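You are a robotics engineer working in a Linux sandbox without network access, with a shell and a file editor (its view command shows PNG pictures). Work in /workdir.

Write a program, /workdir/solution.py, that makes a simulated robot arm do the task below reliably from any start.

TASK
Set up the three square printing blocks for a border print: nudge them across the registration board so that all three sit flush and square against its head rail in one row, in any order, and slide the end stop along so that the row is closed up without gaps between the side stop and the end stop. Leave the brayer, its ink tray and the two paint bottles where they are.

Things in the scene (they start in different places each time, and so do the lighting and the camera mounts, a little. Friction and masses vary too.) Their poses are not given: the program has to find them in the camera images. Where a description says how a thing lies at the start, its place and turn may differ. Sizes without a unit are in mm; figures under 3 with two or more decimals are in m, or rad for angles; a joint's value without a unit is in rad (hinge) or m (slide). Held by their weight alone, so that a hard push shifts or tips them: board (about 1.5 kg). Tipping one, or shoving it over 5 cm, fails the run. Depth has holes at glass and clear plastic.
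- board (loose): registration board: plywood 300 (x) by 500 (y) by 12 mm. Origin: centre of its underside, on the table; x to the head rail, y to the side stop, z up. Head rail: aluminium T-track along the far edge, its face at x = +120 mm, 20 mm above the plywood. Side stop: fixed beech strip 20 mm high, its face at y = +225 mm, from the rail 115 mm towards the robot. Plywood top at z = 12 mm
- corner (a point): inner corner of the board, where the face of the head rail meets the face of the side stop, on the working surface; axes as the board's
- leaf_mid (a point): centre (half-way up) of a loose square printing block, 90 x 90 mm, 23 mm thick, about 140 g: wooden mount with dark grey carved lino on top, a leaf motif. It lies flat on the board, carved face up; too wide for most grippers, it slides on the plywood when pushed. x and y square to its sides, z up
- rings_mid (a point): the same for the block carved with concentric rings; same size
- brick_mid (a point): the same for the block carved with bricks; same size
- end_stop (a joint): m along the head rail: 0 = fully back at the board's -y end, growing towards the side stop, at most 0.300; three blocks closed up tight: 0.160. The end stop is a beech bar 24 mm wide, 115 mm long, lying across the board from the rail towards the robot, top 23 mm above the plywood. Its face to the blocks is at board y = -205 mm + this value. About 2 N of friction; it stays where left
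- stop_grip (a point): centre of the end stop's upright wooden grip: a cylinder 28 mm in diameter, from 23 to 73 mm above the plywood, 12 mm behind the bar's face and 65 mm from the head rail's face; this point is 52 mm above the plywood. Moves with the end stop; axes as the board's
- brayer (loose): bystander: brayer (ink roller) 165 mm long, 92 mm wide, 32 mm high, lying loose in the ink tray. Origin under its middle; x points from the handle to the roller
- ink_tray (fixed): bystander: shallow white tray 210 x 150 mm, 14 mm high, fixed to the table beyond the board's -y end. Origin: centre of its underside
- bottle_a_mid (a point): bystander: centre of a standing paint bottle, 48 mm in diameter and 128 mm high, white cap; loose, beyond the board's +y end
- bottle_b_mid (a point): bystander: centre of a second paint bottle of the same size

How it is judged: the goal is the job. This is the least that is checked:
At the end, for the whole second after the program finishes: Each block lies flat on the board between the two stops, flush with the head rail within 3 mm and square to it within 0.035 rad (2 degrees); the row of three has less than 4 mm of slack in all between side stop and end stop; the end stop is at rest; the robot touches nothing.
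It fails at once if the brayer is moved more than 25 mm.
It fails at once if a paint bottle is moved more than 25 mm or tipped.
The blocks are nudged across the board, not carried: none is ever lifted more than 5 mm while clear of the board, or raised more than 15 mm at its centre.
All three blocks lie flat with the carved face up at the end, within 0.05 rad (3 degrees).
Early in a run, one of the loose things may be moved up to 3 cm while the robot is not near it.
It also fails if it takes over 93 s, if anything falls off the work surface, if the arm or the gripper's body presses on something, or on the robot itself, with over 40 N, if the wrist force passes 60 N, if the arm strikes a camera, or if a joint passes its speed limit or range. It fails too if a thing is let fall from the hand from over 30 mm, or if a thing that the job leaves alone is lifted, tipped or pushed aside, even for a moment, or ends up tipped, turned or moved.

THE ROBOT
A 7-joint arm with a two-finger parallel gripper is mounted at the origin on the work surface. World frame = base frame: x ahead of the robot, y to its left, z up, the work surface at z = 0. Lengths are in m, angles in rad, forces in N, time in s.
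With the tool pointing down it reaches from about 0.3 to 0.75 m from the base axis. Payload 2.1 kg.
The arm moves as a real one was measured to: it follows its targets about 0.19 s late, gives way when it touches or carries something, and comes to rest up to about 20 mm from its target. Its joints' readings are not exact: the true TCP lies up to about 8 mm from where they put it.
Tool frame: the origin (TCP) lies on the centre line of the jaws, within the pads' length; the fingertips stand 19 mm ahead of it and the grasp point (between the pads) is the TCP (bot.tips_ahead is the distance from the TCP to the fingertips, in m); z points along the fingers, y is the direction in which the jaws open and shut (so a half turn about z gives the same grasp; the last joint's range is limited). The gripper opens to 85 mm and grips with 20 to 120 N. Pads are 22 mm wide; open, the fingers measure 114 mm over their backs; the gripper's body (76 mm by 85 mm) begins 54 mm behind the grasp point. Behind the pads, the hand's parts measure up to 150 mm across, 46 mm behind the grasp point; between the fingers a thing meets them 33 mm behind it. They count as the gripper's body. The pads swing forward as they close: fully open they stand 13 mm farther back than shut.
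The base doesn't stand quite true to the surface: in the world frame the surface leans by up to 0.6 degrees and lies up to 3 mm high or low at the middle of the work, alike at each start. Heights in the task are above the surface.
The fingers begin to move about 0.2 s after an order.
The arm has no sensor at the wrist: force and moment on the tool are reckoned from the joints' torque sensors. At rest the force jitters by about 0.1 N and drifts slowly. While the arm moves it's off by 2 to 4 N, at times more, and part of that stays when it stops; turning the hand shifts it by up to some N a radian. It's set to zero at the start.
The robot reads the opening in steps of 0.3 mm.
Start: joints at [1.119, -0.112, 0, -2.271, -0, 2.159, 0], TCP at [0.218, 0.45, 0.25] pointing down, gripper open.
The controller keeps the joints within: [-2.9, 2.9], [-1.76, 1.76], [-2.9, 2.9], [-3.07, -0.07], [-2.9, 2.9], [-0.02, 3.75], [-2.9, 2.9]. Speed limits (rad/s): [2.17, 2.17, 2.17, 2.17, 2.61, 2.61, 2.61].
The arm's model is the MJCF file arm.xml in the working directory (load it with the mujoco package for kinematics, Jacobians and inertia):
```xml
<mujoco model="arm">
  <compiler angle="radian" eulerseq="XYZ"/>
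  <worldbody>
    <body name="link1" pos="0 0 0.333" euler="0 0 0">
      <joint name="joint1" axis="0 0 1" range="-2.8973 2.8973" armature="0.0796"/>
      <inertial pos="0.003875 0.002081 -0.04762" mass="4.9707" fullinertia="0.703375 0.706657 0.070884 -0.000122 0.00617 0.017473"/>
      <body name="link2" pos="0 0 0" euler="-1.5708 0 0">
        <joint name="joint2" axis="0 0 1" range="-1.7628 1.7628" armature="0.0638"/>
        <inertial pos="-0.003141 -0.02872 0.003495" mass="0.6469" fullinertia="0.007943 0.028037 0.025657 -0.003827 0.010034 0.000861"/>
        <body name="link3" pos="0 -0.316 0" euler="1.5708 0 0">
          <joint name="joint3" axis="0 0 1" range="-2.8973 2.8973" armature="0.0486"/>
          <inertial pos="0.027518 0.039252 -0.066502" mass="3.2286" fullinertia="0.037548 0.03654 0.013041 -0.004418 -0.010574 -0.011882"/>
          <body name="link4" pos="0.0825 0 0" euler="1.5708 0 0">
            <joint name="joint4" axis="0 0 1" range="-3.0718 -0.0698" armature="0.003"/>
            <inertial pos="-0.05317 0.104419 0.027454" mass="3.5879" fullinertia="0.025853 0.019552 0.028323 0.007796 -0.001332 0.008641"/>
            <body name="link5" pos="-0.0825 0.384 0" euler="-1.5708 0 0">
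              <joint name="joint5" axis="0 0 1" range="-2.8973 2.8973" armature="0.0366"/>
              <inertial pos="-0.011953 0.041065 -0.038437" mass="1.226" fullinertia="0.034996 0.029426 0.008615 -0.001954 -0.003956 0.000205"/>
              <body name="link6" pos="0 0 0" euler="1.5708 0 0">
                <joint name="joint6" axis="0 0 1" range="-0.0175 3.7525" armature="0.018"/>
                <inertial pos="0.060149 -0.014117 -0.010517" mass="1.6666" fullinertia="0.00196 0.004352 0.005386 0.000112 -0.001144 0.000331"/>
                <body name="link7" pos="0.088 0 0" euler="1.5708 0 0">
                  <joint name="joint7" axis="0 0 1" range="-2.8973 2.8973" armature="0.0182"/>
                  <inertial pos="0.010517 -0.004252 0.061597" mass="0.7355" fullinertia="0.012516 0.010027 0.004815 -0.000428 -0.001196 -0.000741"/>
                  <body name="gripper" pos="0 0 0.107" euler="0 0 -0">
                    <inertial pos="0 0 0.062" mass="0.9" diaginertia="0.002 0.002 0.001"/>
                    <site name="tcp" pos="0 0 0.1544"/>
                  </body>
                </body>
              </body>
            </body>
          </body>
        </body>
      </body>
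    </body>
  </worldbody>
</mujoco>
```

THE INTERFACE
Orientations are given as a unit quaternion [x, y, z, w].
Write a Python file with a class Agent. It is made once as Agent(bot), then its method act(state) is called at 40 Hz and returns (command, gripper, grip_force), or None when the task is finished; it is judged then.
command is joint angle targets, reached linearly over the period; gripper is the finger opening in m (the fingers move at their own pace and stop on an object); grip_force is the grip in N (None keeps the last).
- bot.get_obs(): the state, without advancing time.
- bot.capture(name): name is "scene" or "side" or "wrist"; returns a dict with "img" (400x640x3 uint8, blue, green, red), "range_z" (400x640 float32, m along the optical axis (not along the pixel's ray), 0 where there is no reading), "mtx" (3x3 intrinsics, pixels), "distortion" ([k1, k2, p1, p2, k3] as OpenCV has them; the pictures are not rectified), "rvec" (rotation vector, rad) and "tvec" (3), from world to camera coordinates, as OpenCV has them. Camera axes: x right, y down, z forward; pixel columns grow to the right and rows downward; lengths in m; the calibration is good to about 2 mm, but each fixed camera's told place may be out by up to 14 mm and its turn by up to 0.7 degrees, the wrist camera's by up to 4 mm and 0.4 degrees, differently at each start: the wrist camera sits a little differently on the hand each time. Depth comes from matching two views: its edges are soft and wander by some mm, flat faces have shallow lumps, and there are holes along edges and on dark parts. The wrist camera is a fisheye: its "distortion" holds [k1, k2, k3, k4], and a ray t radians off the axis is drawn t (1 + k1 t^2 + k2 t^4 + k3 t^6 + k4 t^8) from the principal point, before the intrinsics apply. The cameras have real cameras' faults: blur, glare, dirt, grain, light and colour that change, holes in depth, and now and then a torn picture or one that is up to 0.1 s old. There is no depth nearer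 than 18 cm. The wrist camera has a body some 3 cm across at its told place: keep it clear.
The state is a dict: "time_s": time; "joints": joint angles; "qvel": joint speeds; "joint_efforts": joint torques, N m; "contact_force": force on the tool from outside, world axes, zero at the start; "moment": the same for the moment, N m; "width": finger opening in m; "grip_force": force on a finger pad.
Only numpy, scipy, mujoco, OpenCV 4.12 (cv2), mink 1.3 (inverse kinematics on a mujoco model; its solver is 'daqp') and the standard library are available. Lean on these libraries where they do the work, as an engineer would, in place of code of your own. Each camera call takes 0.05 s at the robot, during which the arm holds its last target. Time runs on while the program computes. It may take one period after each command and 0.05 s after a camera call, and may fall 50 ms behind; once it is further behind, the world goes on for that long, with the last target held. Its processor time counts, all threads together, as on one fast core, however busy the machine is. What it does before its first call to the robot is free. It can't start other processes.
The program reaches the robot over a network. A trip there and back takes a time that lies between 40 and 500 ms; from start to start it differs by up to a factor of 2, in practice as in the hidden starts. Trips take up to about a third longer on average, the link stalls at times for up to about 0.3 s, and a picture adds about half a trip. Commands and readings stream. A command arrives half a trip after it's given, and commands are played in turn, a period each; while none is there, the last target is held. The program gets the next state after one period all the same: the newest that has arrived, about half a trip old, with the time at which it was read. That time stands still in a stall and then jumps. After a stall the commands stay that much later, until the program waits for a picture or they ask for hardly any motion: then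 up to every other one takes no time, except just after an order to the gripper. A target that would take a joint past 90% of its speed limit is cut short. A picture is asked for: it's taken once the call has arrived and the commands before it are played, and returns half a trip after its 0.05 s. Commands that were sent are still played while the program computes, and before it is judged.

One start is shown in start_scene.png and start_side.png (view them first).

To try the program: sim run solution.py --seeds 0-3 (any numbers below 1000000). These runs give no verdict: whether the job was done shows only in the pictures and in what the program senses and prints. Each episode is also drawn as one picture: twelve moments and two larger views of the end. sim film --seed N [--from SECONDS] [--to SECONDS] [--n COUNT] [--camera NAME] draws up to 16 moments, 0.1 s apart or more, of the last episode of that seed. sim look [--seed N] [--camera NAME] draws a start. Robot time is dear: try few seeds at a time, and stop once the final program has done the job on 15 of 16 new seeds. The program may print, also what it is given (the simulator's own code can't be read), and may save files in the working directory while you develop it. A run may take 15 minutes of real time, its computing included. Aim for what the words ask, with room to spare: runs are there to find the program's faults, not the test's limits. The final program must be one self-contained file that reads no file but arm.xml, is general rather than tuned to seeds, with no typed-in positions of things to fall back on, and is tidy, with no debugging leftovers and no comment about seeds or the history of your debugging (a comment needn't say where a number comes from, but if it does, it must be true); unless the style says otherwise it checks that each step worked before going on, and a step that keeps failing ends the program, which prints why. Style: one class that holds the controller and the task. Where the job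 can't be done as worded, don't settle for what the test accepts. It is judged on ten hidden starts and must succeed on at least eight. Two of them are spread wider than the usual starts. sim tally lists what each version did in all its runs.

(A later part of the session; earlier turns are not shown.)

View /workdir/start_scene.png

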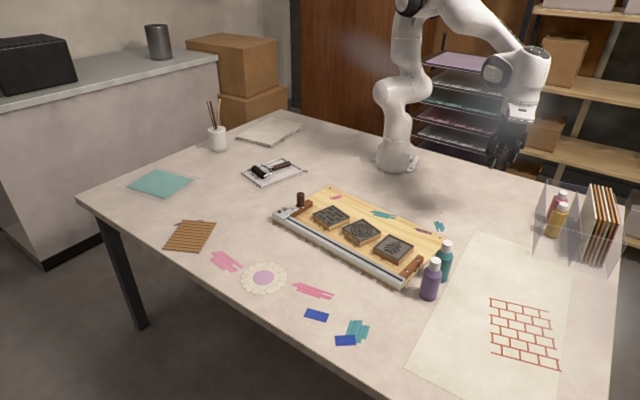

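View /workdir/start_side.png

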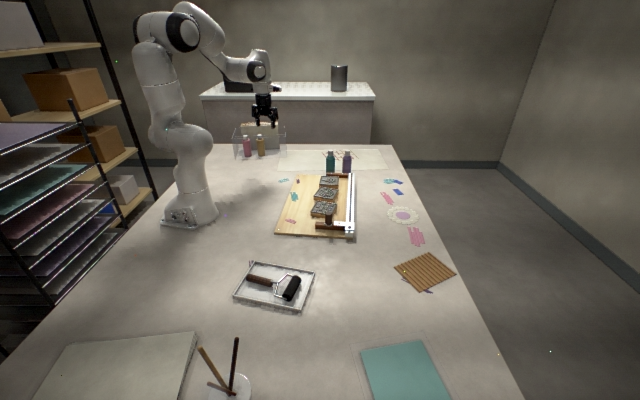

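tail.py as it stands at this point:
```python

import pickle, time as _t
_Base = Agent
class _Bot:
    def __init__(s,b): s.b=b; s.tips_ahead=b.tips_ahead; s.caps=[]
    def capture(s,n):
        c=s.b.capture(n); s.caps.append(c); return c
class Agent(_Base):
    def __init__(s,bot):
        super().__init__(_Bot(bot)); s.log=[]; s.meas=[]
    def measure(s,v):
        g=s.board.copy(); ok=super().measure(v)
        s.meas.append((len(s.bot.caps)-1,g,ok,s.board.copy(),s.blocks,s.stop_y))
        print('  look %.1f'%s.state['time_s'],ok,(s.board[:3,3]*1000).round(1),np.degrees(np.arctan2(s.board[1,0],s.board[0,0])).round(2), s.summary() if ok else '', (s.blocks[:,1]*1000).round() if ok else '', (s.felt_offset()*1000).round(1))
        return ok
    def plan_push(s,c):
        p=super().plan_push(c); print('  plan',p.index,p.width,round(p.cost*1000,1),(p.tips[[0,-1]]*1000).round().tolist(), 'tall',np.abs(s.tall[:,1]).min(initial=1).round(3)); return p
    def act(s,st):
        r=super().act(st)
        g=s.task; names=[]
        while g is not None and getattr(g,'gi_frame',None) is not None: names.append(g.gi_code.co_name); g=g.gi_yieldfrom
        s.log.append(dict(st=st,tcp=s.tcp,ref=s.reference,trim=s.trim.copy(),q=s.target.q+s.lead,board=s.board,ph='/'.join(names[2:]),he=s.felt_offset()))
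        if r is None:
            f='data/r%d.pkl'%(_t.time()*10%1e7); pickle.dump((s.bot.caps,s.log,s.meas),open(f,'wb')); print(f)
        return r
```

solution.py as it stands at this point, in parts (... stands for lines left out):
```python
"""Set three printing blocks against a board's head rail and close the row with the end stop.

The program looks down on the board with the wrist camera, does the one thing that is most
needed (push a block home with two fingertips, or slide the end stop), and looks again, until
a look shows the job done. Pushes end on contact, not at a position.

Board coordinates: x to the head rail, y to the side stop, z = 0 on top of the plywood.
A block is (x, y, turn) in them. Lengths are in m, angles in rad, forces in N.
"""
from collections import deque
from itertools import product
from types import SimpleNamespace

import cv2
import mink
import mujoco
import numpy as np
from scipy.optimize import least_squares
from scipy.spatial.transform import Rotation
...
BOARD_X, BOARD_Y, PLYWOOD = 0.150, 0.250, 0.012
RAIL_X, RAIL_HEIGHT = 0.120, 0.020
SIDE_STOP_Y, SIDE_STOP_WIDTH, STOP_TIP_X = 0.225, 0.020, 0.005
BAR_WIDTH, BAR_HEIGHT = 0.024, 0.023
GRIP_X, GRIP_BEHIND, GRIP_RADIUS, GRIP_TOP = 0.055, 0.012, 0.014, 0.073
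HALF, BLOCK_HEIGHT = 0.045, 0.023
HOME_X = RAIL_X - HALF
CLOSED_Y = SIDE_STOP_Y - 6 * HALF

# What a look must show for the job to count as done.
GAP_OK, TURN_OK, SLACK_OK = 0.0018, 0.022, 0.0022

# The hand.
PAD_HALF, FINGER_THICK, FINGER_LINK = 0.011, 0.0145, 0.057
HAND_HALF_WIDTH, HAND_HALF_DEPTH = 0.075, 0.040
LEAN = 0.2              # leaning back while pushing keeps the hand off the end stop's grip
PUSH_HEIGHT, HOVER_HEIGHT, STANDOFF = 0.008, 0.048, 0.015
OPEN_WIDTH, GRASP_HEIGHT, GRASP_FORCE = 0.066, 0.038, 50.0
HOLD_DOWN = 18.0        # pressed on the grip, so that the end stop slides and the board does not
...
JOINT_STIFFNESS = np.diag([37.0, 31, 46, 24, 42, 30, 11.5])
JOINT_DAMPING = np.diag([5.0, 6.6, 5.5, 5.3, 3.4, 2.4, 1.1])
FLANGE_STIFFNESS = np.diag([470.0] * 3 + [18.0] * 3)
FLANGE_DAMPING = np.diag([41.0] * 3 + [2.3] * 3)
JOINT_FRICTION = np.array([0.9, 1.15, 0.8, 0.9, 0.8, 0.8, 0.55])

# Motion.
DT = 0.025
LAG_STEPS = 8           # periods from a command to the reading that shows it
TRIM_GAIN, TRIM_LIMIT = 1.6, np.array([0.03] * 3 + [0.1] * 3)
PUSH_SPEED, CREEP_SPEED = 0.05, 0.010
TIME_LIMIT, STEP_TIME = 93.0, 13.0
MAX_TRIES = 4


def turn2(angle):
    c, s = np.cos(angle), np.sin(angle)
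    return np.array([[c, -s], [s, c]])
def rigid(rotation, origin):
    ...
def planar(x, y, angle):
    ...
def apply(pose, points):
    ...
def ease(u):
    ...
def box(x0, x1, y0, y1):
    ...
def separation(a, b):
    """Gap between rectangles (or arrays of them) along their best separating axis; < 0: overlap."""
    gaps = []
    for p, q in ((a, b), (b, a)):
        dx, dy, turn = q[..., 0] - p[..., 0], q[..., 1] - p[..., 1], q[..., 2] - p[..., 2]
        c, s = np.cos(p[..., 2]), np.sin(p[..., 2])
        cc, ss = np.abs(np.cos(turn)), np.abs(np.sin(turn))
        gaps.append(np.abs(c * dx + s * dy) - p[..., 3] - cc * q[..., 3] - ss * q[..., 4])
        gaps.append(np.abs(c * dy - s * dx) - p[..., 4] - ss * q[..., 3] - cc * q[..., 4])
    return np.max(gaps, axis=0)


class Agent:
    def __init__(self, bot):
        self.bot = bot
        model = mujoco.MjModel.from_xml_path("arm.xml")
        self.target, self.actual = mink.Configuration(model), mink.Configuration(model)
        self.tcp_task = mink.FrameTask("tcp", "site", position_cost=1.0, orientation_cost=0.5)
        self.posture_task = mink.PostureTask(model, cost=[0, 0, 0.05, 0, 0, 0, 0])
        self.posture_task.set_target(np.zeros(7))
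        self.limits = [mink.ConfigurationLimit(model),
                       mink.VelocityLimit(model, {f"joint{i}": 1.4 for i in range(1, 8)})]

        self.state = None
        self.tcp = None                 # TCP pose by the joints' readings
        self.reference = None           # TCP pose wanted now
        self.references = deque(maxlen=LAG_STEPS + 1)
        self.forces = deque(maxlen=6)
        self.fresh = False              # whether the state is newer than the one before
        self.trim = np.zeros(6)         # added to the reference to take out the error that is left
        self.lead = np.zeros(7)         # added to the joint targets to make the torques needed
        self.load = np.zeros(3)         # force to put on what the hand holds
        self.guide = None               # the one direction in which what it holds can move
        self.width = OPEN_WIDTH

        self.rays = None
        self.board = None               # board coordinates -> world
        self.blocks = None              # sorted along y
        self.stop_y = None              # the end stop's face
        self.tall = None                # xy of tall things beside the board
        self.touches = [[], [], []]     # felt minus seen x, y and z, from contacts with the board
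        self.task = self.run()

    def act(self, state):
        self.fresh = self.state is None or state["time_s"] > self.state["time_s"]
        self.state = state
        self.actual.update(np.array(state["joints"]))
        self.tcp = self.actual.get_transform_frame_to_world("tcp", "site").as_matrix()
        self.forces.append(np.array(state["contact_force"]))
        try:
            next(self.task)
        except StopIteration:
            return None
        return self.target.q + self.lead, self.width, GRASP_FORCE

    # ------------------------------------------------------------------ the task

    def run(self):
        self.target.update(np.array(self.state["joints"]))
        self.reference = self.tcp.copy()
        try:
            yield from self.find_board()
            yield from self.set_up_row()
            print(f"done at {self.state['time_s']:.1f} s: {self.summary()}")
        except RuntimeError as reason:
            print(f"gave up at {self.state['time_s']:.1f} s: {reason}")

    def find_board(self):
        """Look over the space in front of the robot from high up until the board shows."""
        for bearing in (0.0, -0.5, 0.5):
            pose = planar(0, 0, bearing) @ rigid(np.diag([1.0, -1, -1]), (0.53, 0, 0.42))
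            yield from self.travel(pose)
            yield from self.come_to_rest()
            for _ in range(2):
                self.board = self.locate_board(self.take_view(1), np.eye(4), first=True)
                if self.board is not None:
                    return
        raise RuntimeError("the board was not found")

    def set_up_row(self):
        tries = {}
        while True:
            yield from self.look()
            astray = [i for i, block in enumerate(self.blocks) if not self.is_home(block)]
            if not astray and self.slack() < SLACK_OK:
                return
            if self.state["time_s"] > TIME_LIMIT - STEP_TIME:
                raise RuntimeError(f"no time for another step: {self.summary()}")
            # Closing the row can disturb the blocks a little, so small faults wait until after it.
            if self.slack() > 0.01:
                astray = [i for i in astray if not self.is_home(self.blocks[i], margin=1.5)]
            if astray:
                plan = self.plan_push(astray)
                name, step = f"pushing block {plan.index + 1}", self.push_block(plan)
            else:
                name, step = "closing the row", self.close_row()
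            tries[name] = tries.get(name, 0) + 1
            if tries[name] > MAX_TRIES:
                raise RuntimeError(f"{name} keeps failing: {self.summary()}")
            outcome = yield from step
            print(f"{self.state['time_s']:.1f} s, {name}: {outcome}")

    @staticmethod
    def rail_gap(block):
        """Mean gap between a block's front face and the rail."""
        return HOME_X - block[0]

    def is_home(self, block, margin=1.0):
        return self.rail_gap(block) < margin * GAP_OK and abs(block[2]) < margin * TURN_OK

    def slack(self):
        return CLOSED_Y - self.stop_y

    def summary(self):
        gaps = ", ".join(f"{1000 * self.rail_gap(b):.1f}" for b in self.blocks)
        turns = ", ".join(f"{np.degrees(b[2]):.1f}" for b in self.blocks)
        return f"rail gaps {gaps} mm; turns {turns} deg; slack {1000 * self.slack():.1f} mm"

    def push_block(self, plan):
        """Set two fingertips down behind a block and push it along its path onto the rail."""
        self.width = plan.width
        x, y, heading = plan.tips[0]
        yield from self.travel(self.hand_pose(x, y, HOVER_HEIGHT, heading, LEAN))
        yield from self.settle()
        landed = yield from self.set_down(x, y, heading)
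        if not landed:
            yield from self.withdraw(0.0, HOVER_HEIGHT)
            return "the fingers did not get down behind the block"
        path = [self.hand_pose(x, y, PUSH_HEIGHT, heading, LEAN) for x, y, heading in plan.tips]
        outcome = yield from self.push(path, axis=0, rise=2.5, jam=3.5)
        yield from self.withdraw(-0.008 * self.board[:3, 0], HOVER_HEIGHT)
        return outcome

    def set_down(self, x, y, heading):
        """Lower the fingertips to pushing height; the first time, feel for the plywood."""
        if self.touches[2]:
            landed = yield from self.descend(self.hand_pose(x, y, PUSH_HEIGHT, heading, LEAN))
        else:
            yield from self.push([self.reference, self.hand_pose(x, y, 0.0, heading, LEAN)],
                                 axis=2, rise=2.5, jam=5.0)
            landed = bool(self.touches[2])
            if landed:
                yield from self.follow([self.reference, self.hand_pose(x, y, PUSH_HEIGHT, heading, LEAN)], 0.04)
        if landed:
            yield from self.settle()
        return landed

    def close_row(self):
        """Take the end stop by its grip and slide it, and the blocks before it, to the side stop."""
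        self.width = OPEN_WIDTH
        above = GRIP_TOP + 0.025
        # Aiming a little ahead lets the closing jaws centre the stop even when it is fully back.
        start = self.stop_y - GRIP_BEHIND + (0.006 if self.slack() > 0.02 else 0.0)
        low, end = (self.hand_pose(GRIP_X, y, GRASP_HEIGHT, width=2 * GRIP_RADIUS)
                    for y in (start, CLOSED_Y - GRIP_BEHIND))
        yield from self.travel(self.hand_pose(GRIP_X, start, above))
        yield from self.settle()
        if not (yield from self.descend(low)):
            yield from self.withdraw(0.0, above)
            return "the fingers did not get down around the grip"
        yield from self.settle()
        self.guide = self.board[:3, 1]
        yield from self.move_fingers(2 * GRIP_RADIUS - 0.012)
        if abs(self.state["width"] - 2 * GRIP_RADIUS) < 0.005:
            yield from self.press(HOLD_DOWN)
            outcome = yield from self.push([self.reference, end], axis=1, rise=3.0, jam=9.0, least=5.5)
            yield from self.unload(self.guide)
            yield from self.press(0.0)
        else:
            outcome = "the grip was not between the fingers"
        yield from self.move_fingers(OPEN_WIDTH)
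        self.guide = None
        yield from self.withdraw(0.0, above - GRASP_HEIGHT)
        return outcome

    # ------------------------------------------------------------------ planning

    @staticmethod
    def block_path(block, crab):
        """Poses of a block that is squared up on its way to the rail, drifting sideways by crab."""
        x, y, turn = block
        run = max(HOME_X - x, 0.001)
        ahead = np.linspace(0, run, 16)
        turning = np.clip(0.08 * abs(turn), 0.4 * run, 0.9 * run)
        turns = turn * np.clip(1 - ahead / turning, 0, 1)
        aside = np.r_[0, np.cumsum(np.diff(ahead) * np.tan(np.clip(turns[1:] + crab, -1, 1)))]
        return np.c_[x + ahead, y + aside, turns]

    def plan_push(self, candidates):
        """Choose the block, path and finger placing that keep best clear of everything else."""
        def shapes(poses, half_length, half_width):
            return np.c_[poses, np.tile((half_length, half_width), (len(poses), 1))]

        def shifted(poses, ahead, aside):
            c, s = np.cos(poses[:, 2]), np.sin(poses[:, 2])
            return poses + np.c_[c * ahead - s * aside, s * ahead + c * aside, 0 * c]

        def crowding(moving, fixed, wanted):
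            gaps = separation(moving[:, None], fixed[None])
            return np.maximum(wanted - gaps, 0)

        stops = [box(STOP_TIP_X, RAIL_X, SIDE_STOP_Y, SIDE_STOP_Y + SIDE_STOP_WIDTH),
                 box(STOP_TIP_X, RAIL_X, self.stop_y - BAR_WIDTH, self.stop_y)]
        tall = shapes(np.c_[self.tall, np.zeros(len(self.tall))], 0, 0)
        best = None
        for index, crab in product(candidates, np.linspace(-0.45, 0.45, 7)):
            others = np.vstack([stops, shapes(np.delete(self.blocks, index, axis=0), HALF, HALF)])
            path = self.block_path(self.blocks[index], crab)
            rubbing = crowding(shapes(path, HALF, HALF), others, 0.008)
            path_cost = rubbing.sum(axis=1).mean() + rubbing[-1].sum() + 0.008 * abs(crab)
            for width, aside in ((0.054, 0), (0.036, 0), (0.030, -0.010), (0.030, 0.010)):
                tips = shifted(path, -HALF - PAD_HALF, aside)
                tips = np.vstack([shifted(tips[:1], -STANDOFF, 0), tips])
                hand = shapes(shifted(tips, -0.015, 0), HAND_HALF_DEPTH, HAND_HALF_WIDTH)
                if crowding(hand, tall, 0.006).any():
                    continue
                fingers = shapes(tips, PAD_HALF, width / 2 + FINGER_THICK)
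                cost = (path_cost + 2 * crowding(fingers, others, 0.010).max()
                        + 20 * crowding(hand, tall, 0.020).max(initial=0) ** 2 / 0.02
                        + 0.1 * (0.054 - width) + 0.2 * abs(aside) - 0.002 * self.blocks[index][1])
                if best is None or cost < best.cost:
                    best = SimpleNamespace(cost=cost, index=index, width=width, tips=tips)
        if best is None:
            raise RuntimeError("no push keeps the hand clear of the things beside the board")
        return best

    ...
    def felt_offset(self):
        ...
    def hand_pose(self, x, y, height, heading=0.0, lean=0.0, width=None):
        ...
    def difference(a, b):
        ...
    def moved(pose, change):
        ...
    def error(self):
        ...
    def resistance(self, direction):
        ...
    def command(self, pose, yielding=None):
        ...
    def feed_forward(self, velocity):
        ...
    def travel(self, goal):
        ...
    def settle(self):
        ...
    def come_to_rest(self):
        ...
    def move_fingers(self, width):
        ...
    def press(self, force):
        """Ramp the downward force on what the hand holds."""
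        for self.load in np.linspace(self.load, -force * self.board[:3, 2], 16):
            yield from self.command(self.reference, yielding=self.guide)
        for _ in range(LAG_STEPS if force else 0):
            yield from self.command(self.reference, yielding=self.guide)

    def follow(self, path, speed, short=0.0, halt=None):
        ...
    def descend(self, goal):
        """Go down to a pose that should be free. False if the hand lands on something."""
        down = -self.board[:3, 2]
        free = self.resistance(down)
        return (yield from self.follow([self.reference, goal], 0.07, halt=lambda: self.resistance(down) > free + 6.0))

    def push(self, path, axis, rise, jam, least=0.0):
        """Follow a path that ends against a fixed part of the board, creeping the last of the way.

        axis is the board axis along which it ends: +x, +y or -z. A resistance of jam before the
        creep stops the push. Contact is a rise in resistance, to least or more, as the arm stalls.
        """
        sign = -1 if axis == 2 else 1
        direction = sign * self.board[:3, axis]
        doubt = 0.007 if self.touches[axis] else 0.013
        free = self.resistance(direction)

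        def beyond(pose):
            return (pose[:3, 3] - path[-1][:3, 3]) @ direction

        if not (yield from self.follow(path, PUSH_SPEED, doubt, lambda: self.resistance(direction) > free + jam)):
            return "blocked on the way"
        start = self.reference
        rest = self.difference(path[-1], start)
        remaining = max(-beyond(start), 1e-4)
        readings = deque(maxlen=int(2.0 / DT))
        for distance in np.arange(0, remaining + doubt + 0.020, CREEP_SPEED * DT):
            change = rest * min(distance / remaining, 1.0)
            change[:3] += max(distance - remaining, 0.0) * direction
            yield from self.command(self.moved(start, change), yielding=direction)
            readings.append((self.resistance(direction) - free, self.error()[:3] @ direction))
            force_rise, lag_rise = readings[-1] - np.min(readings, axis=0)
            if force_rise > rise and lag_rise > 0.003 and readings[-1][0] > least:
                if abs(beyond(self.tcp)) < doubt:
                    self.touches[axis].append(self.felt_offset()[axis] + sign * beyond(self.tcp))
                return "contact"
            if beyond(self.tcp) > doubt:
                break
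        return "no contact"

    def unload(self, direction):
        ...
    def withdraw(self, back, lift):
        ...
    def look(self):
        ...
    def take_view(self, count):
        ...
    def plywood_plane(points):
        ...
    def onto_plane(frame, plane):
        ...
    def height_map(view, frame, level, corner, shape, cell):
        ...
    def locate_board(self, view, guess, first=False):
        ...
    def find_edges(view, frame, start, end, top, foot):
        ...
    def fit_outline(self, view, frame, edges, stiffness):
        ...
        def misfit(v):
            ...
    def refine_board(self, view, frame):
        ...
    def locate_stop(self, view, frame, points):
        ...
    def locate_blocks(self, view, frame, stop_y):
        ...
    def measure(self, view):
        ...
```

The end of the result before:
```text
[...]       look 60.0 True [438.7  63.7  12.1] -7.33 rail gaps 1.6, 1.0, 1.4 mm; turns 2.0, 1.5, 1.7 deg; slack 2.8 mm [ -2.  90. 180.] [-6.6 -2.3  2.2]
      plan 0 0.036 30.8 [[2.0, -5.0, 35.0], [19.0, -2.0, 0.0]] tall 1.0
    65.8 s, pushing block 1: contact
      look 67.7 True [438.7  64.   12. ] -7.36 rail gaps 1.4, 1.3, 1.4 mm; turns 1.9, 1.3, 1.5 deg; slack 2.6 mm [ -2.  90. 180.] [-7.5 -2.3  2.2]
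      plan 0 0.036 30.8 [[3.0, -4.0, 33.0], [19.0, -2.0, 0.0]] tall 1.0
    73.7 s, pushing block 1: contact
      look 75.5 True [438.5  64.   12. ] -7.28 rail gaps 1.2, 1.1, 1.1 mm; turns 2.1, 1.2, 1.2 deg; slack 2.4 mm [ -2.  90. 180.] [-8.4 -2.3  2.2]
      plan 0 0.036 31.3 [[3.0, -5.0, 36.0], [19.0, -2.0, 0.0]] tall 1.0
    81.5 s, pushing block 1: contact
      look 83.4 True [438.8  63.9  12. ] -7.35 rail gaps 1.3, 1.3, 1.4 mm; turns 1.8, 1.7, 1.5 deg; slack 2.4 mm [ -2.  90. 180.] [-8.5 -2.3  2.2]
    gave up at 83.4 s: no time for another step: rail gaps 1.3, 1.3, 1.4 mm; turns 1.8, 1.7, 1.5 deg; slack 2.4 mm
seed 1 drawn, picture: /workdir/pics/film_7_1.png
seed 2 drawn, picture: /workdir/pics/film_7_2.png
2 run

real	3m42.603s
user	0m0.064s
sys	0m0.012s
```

```bash
cd /workdir; ls -la data; ulimit -f; sim film --seed 1 --from 38 --to 46 --n 16 --camera wrist; python - <<'E'
import cv2
im=cv2.imread('pics/film_7_1.png'); a=im[790:960,170:500]
im=cv2.imread('pics/film_7_2.png'); b=im[790:960,170:500]
cv2.imwrite('pics/v.png',cv2.resize(cv2.vconcat([a,b]),None,fx=4,fy=4,interpolation=cv2.INTER_CUBIC))
E
```

View /workdir/pics/v.png

```text
total 209340
drwxr-xr-x 2 agent agent     4096 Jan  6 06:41 .
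drwxr-xr-x 4 agent agent     4096 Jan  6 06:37 ..
-rw-r--r-- 1 agent agent 14924145 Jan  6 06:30 r2170110.pkl
-rw-r--r-- 1 agent agent 21121224 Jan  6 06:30 r2170595.pkl
-rw-r--r-- 1 agent agent 67108864 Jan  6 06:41 r2176717.pkl
-rw-r--r-- 1 agent agent 67108864 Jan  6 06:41 r2176788.pkl
-rw-r--r-- 1 agent agent 14694223 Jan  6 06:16 sv0.pkl
-rw-r--r-- 1 agent agent 14694223 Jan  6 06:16 sv1.pkl
-rw-r--r-- 1 agent agent 14694223 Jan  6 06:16 sv2.pkl
unlimited
picture: /workdir/pics/part_0_1.png
```

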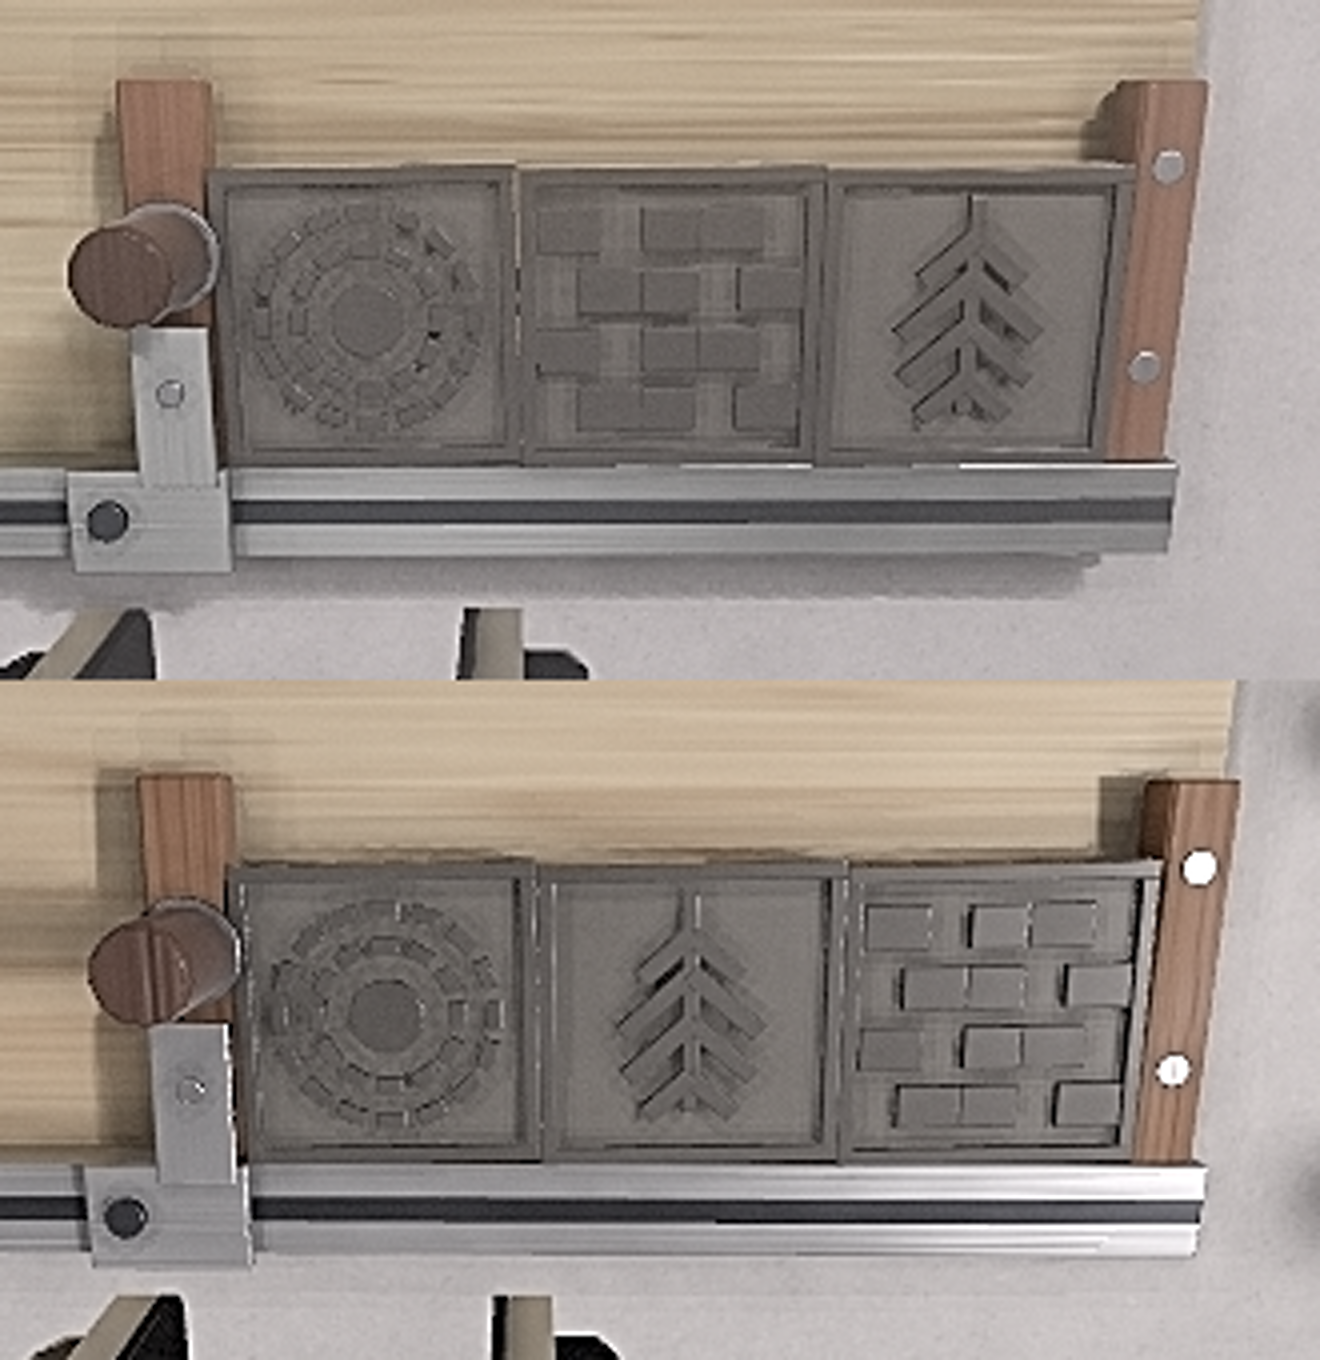

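View /workdir/pics/part_0_1.png

```bash
cd /workdir; sim film --seed 1 --from 34 --to 34.1 --n 1 --camera wrist; sim film --seed 1 --from 47.3 --to 47.4 --n 1 --camera wrist; python -c "
import cv2,glob
for f in glob.glob('pics/part*'): print(f,cv2.imread(f).shape)"
```

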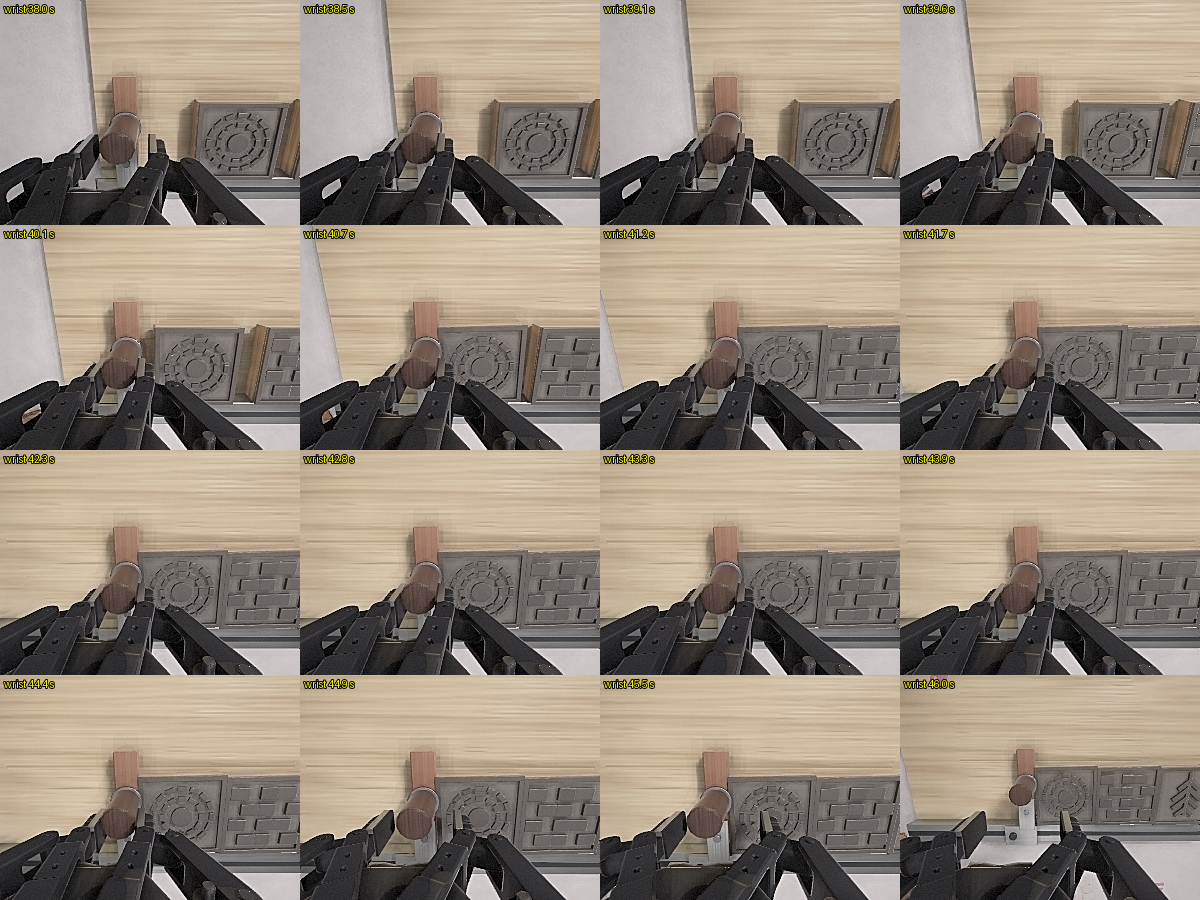

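```text
picture: /workdir/pics/part_1_1.png
picture: /workdir/pics/part_2_1.png
pics/part_0_1.png (900, 1200, 3)
pics/part_2_1.png (450, 1200, 3)
pics/part_1_1.png (450, 1200, 3)
```

```bash
cd /workdir; python - <<'E'
import cv2
a=cv2.imread('pics/part_1_1.png'); b=cv2.imread('pics/part_2_1.png'); c=cv2.imread('pics/film_5_2.png')[675:,:600]; d=cv2.imread('pics/film_5_1.png')[675:,:600]
f=lambda im,x:cv2.resize(im[190:275,x:x+120],None,fx=6,fy=6,interpolation=cv2.INTER_CUBIC)
cv2.imwrite('pics/v.png',cv2.vconcat([cv2.hconcat([f(a,50),f(b,170)]),cv2.hconcat([f(c,170),f(d,170)])]))
E
```

View /workdir/pics/v.png

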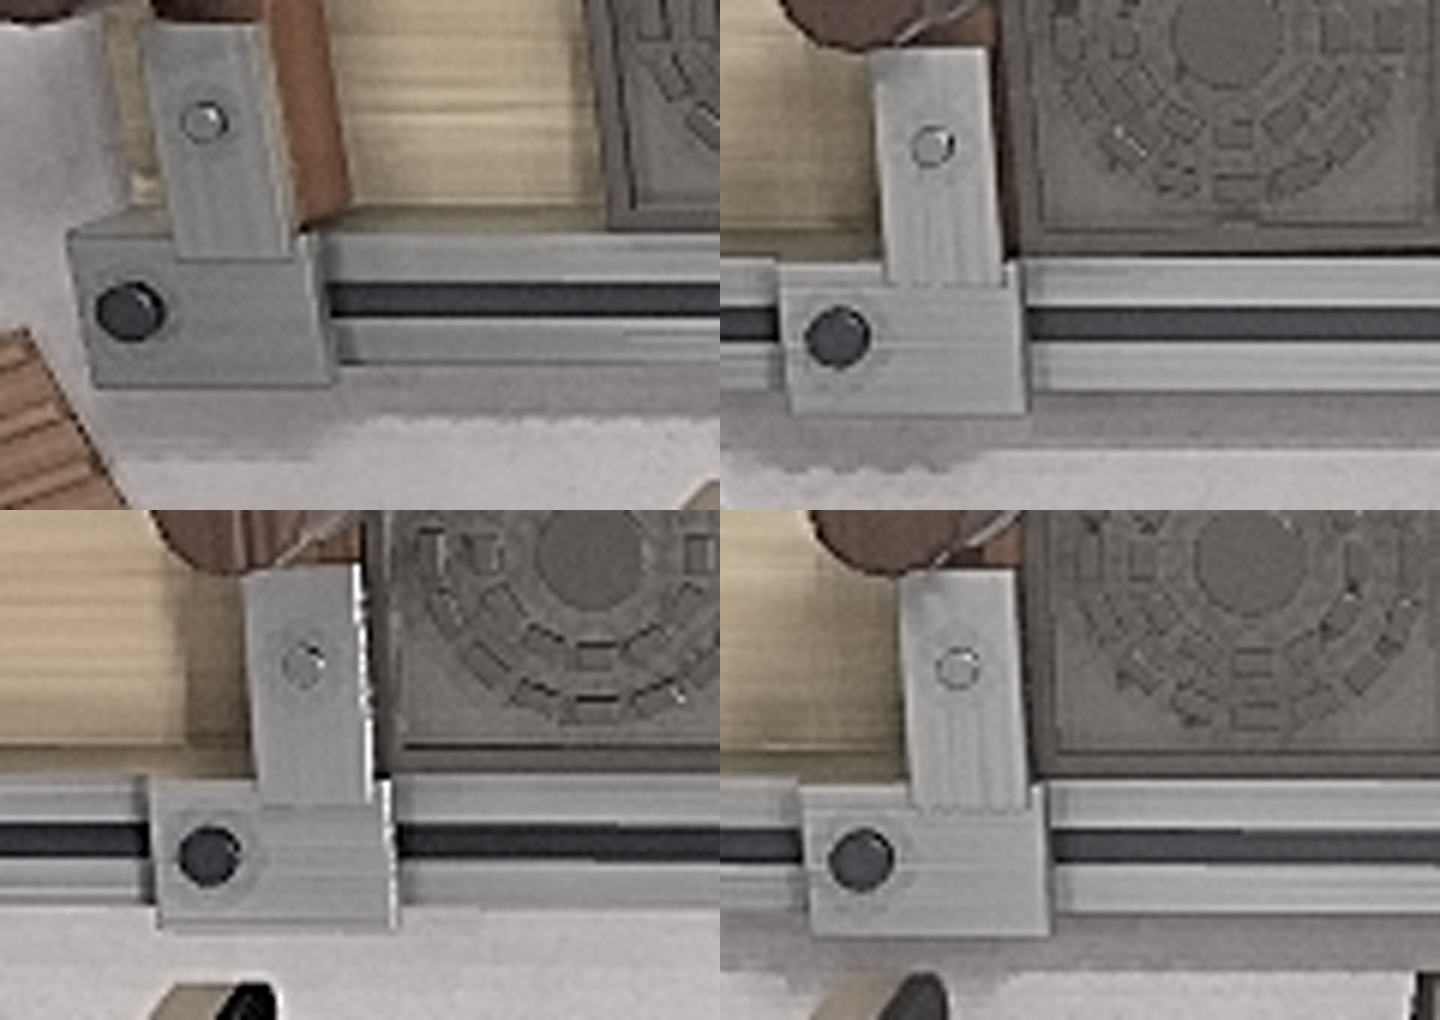

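```bash
cd /workdir; rm data/r21767*; cat > ed.py <<'E'
s=open('solution.py').read()
def rep(a,b):
    global s
    assert s.count(a)==1,a
    s=s.replace(a,b)
def between(a,b,new):
    global s
    i=s.index(a); j=s.index(b,i); s=s[:i]+new+s[j:]
def save(): open('solution.py','w').write(s)
E
python - <<'E'
from ed import *
rep('''Board coordinates:''','''The end stop's carriage stands slightly proud of both the bar and the rail, and would catch and
skew a block that is already on the rail. So the first block (the one next to the end stop) waits
a little short of the rail, and is pushed home once the row is closed.

Board coordinates:''')
rep("GAP_OK, TURN_OK, SLACK_OK = 0.0018, 0.022, 0.0022","GAP_OK, TURN_OK, SLACK_OK = 0.0022, 0.022, 0.0018")
rep('''CLOSED_Y = SIDE''','''WAITING_GAP = 0.012     # how far short of the rail the first block waits
CLOSED_Y = SIDE''')
rep("TIME_LIMIT, STEP_TIME = 93.0, 13.0","TIME_LIMIT = 93.0")
between('    def set_up_row','    def slack','''    def set_up_row(self):
        tries, name = Counter(), None
        while True:
            yield from self.look()
            name, duration, step = self.next_step(just_closed=name == "closing the row")
            if step is None:
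                return
            tries[name] += 1
            if tries[name] > MAX_TRIES:
                raise RuntimeError(f"{name} keeps failing: {self.summary()}")
            if self.state["time_s"] + duration > TIME_LIMIT:
                raise RuntimeError(f"no time left for {name}: {self.summary()}")
            outcome = yield from step
            print(f"{self.state['time_s']:.1f} s, {name}: {outcome}")

    def next_step(self, just_closed):
        """What the last look calls for: its name, the time to allow for it, and the step itself."""
        x, _, turn = self.blocks[0]
        closed = self.slack() < SLACK_OK
        # Small faults wait until the row is closed, as closing it squares the blocks too.
        astray = [i for i, block in enumerate(self.blocks) if not self.is_home(block, 1.0 if closed else 2.5)]
        if not closed and 0 in astray and HOME_X - x < 2 * WAITING_GAP and abs(turn) < 0.12:
            astray.remove(0)
        if astray:
            plan = self.plan_push(astray, closed)
            return f"pushing block {plan.index + 1}", 11.0, self.push_block(plan)
        if closed:
            return None, 0.0, None
        corner_gap = HOME_X - x - HALF * turn
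        if corner_gap < 0.0025 and (just_closed or self.slack() > 0.004):
            return "drawing block 1 clear of the carriage", 30.0, self.draw_back()
        return "closing the row", 14.0, self.close_row()

    @staticmethod
    def rail_gap(block):
        """The wider end of the gap between a block and the rail."""
        return HOME_X - block[0] + HALF * abs(block[2])

    def is_home(self, block, margin):
        return self.rail_gap(block) < margin * GAP_OK and abs(block[2]) < margin * TURN_OK

''')
rep("from collections import deque","from collections import Counter, deque")
rep('''        outcome = yield from self.push(path, axis=0, rise=2.5, jam=3.5)
''','''        if plan.to_rail:
            outcome = yield from self.push(path, axis=0, rise=2.5, jam=3.5)
        else:
            arrived = yield from self.follow(path, PUSH_SPEED, halt=self.guard(self.board[:3, 0], 3.5))
            yield from self.hold(LAG_STEPS)
            outcome = "left short of the rail" if arrived else "blocked on the way"
''')
rep("and push it along its path onto the rail.","and push it along its planned path.")
rep('''    def close_row(self):''','''    def draw_back(self):
        """Slide the first block off the rail under two fingertips, with the hand edge-on to the grip."""
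        self.width = 0.036
        x, y, _ = self.blocks[0]
        yield from self.travel(self.hand_pose(x, y, GRIP_TOP, np.pi / 2))
        yield from self.settle()
        top = self.hand_pose(x, y, BLOCK_HEIGHT, np.pi / 2)
        outcome = yield from self.push([self.reference, top], axis=2, rise=2.5, jam=5.0)
        if outcome == "contact":
            self.guide = -self.board[:3, 0]
            yield from self.press(3.0)
            goal = self.moved(self.reference, np.r_[WAITING_GAP * self.guide, 0, 0, 0])
            yield from self.follow([self.reference, goal], 2 * CREEP_SPEED)
            yield from self.hold(3 * LAG_STEPS)
            yield from self.press(0.0)
            self.guide = None
        yield from self.withdraw(0.0, GRIP_TOP - BLOCK_HEIGHT)
        return outcome

    def close_row(self):''')
rep('''    def block_path(block, crab):
        """Poses of a block that is squared up on its way to the rail, drifting sideways by crab."""
        x, y, turn = block
        run = max(HOME_X - x, 0.001)''','''    def block_path(block, goal_x, crab):
        """Poses of a block that is squared up on its way to goal_x, drifting sideways by crab."""
        x, y, turn = block
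        run = max(goal_x - x, 0.001)''')
rep("def plan_push(self, candidates):","def plan_push(self, candidates, closed):")
rep('''            path = self.block_path(self.blocks[index], crab)
''','''            x, y, turn = self.blocks[index]
            to_rail = closed or index > 0 or HOME_X - x < WAITING_GAP + HALF * abs(turn)
            path = self.block_path(self.blocks[index], HOME_X if to_rail else HOME_X - WAITING_GAP, crab)
''')
rep('''+ rubbing[-1].sum() + 0.008 * abs(crab)
''','''+ rubbing[-1].sum() + 0.008 * abs(crab) - 0.002 * y
            if not to_rail and not self.touches[0]:
                path_cost += 0.005      # stopping short is surer once the rail has been felt
''')
rep(" - 0.002 * self.blocks[index][1])",")")
rep("width=width, tips=tips)","width=width, tips=tips, to_rail=to_rail)")
rep('''        for _ in range(LAG_STEPS if force else 0):
            yield from self.command(self.reference, yielding=self.guide)
''','''        if force:
            yield from self.hold(LAG_STEPS, yielding=self.guide)

    def hold(self, steps, yielding=None):
        for _ in range(steps):
            yield from self.command(self.reference, yielding)

    def guard(self, direction, limit):
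        """A test for whether the resistance along a direction has grown by limit since now."""
        free = self.resistance(direction)
        return lambda: self.resistance(direction) > free + limit
''')
rep('''        down = -self.board[:3, 2]
        free = self.resistance(down)
        return (yield from self.follow([self.reference, goal], 0.07, halt=lambda: self.resistance(down) > free + 6.0))''','''        return (yield from self.follow([self.reference, goal], 0.07, halt=self.guard(-self.board[:3, 2], 6.0)))''')
rep("lambda: self.resistance(direction) > free + jam))","self.guard(direction, jam)))")
save()
t=open('tail.py').read()
t=t.replace("c=s.b.capture(n); s.caps.append(c); return c","c=s.b.capture(n); s.caps.append(c); return c").replace("def plan_push(s,c):","def plan_push(s,*c):").replace("plan_push(c)","plan_push(*c)")
t=t.replace("    def measure(s,v):","""    def take_view(s,n):
        s.bot.caps=[]; v=super().take_view(n); D=np.array([c['range_z'] for c in s.bot.caps]); c=dict(s.bot.caps[n//2]); c['range_z']=(D.sum(0)/np.maximum((D>0).sum(0),1)).astype('f4'); s.views.append(c); return v
    def measure(s,v):""").replace("s.meas=[]","s.meas=[]; s.views=[]").replace("len(s.bot.caps)-1","len(s.views)-1").replace("(s.bot.caps,s.log","(s.views,s.log")
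open('tail.py','w').write(t)
E
cat solution.py tail.py > dev.py; time sim run dev.py --seeds 1-2
```

```text
seed 1: ran (70.29 s, 0.38 s of it while the program computed)
  peaks (forces smoothed over 0.04 s; joint_speed as a share of its limit): {'wrist_N': 17.27, 'joint_speed': 0.61}
  printed:
      look 4.7 True [556.4 -37.   13.7] 10.7 rail gaps 69.1, 56.3, 70.9 mm; turns 1.1, -1.4, -3.5 deg; slack 155.4 mm [-94.  26. 159.] [0. 0. 0.]
      plan 2 0.054 -0.3 [[-64.0, 163.0, -61.0], [19.0, 158.0, 0.0]] tall 1.0
    15.0 s, pushing block 3: contact
      look 17.0 True [556.5 -36.9  13.6] 10.66 rail gaps 69.0, 56.5, 0.7 mm; turns 0.6, -1.5, 0.3 deg; slack 155.1 mm [-94.  25. 160.] [0.4 0.  2.2]
      plan 1 0.054 -0.1 [[-51.0, 27.0, -27.0], [19.0, 25.0, 0.0]] tall 1.0
    23.6 s, pushing block 2: contact
      look 25.5 True [556.5 -36.9  13.7] 10.67 rail gaps 68.7, 0.7, 0.8 mm; turns 1.2, 0.1, -0.2 deg; slack 155.0 mm [-94.  25. 160.] [-1.5  0.   2.2]
      plan 0 0.054 0.2 [[-64.0, -96.0, 21.0], [7.0, -94.0, 0.0]] tall 1.0
    31.8 s, pushing block 1: left short of the rail
      look 33.9 True [556.8 -37.2  13.8] 10.69 rail gaps 0.9, 0.3, 0.7 mm; turns -0.3, 0.0, -0.2 deg; slack 154.9 mm [-92.  25. 160.] [-1.5  0.   2.2]
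    42.7 s, drawing block 1 clear of the carriage: contact
      look 45.2 True [556.5 -37.2  13.7] 10.75 rail gaps 10.9, 0.2, 0.3 mm; turns 0.0, -0.1, -0.1 deg; slack 154.5 mm [-93.  25. 160.] [-1.5  0.  -0.3]
    58.5 s, closing the row: contact
      look 60.2 True [556.5 -36.9  13.8] 10.69 rail gaps 11.5, 0.5, 0.7 mm; turns -1.5, 0.2, 0.6 deg; slack -0.3 mm [ -0.  91. 180.] [-1.5  6.  -0.3]
      plan 0 0.036 33.7 [[-6.0, 2.0, -26.0], [19.0, -0.0, 0.0]] tall 1.0
    66.4 s, pushing block 1: contact
      look 68.2 True [556.7 -36.8  13.7] 10.68 rail gaps 1.4, 0.7, 0.7 mm; turns 0.1, 0.2, 0.4 deg; slack 0.1 mm [ -0.  90. 180.] [-3.5  6.  -0.3]
    done at 68.2 s: rail gaps 1.4, 0.7, 0.7 mm; turns 0.1, 0.2, 0.4 deg; slack 0.1 mm
    data/r2180188.pkl
seed 2: ran (74.04 s, 0.37 s of it while the program computed)
  peaks (forces smoothed over 0.04 s; joint_speed as a share of its limit): {'wrist_N': 16.0, 'joint_speed': 0.68}
  printed:
      look 4.7 True [437.9  63.9  12. ] -7.24 rail gaps 70.9, 81.5, 54.9 mm; turns -12.0, -14.9, 3.7 deg; slack 140.3 mm [-95.  33. 162.] [0. 0. 0.]
      plan 2 0.054 -0.3 [[-48.0, 157.0, 65.0], [19.0, 162.0, 0.0]] tall 1.0
    13.7 s, pushing block 3: contact
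      look 15.7 True [438.4  64.   12.1] -7.19 rail gaps 71.3, 82.1, 0.1 mm; turns -12.3, -15.1, -0.4 deg; slack 140.9 mm [-96.  33. 163.] [-4.   0.   2.3]
      plan 1 0.054 -0.1 [[-64.0, 51.0, -264.0], [19.0, 29.0, 0.0]] tall 1.0
    20.7 s, pushing block 2: blocked on the way
      look 22.9 True [438.8  63.7  12. ] -7.27 rail gaps 70.9, 82.6, 0.5 mm; turns -11.7, -15.3, -0.3 deg; slack 141.2 mm [-96.  33. 163.] [-4.   0.   2.3]
      plan 1 0.054 -0.1 [[-64.0, 51.0, -267.0], [19.0, 30.0, 0.0]] tall 1.0
    28.9 s, pushing block 2: contact
      look 31.0 True [439.   63.8  12. ] -7.26 rail gaps 71.1, 0.5, 0.1 mm; turns -11.8, -0.3, 0.0 deg; slack 140.8 mm [-95.  29. 163.] [-5.4  0.   2.3]
      plan 0 0.054 0.2 [[-56.0, -81.0, -207.0], [7.0, -97.0, 0.0]] tall 1.0
    37.5 s, pushing block 1: left short of the rail
      look 39.7 True [439.1  64.1  12. ] -7.28 rail gaps 3.3, 0.3, 0.2 mm; turns 1.2, -0.1, 0.3 deg; slack 140.4 mm [-92.  29. 163.] [-5.4  0.   2.3]
    48.2 s, drawing block 1 clear of the carriage: contact
      look 50.8 True [438.8  63.8  12.2] -7.25 rail gaps 15.2, 0.1, -0.3 mm; turns 0.9, -0.1, -0.1 deg; slack 140.0 mm [-91.  29. 163.] [-5.4  0.   1.3]
    62.4 s, closing the row: contact
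      look 64.1 True [438.6  64.   12.2] -7.34 rail gaps 14.2, 0.1, -0.1 mm; turns 0.2, 0.4, 0.2 deg; slack 0.1 mm [  0.  89. 180.] [-5.4  0.2  1.3]
      plan 0 0.036 35.5 [[-10.0, -0.0, 3.0], [19.0, 0.0, 0.0]] tall 1.0
    70.2 s, pushing block 1: contact
      look 72.1 True [438.6  63.8  12. ] -7.31 rail gaps 1.2, -0.1, 0.0 mm; turns 0.5, 0.2, 0.5 deg; slack -0.2 mm [ -0.  90. 180.] [-6.8  0.2  1.3]
    done at 72.1 s: rail gaps 1.2, -0.1, 0.0 mm; turns 0.5, 0.2, 0.5 deg; slack -0.2 mm
    data/r2180330.pkl
seed 1 drawn, picture: /workdir/pics/film_9_1.png
seed 2 drawn, picture: /workdir/pics/film_9_2.png
2 run

real	3m19.256s
user	0m0.049s
sys	0m0.022s
```

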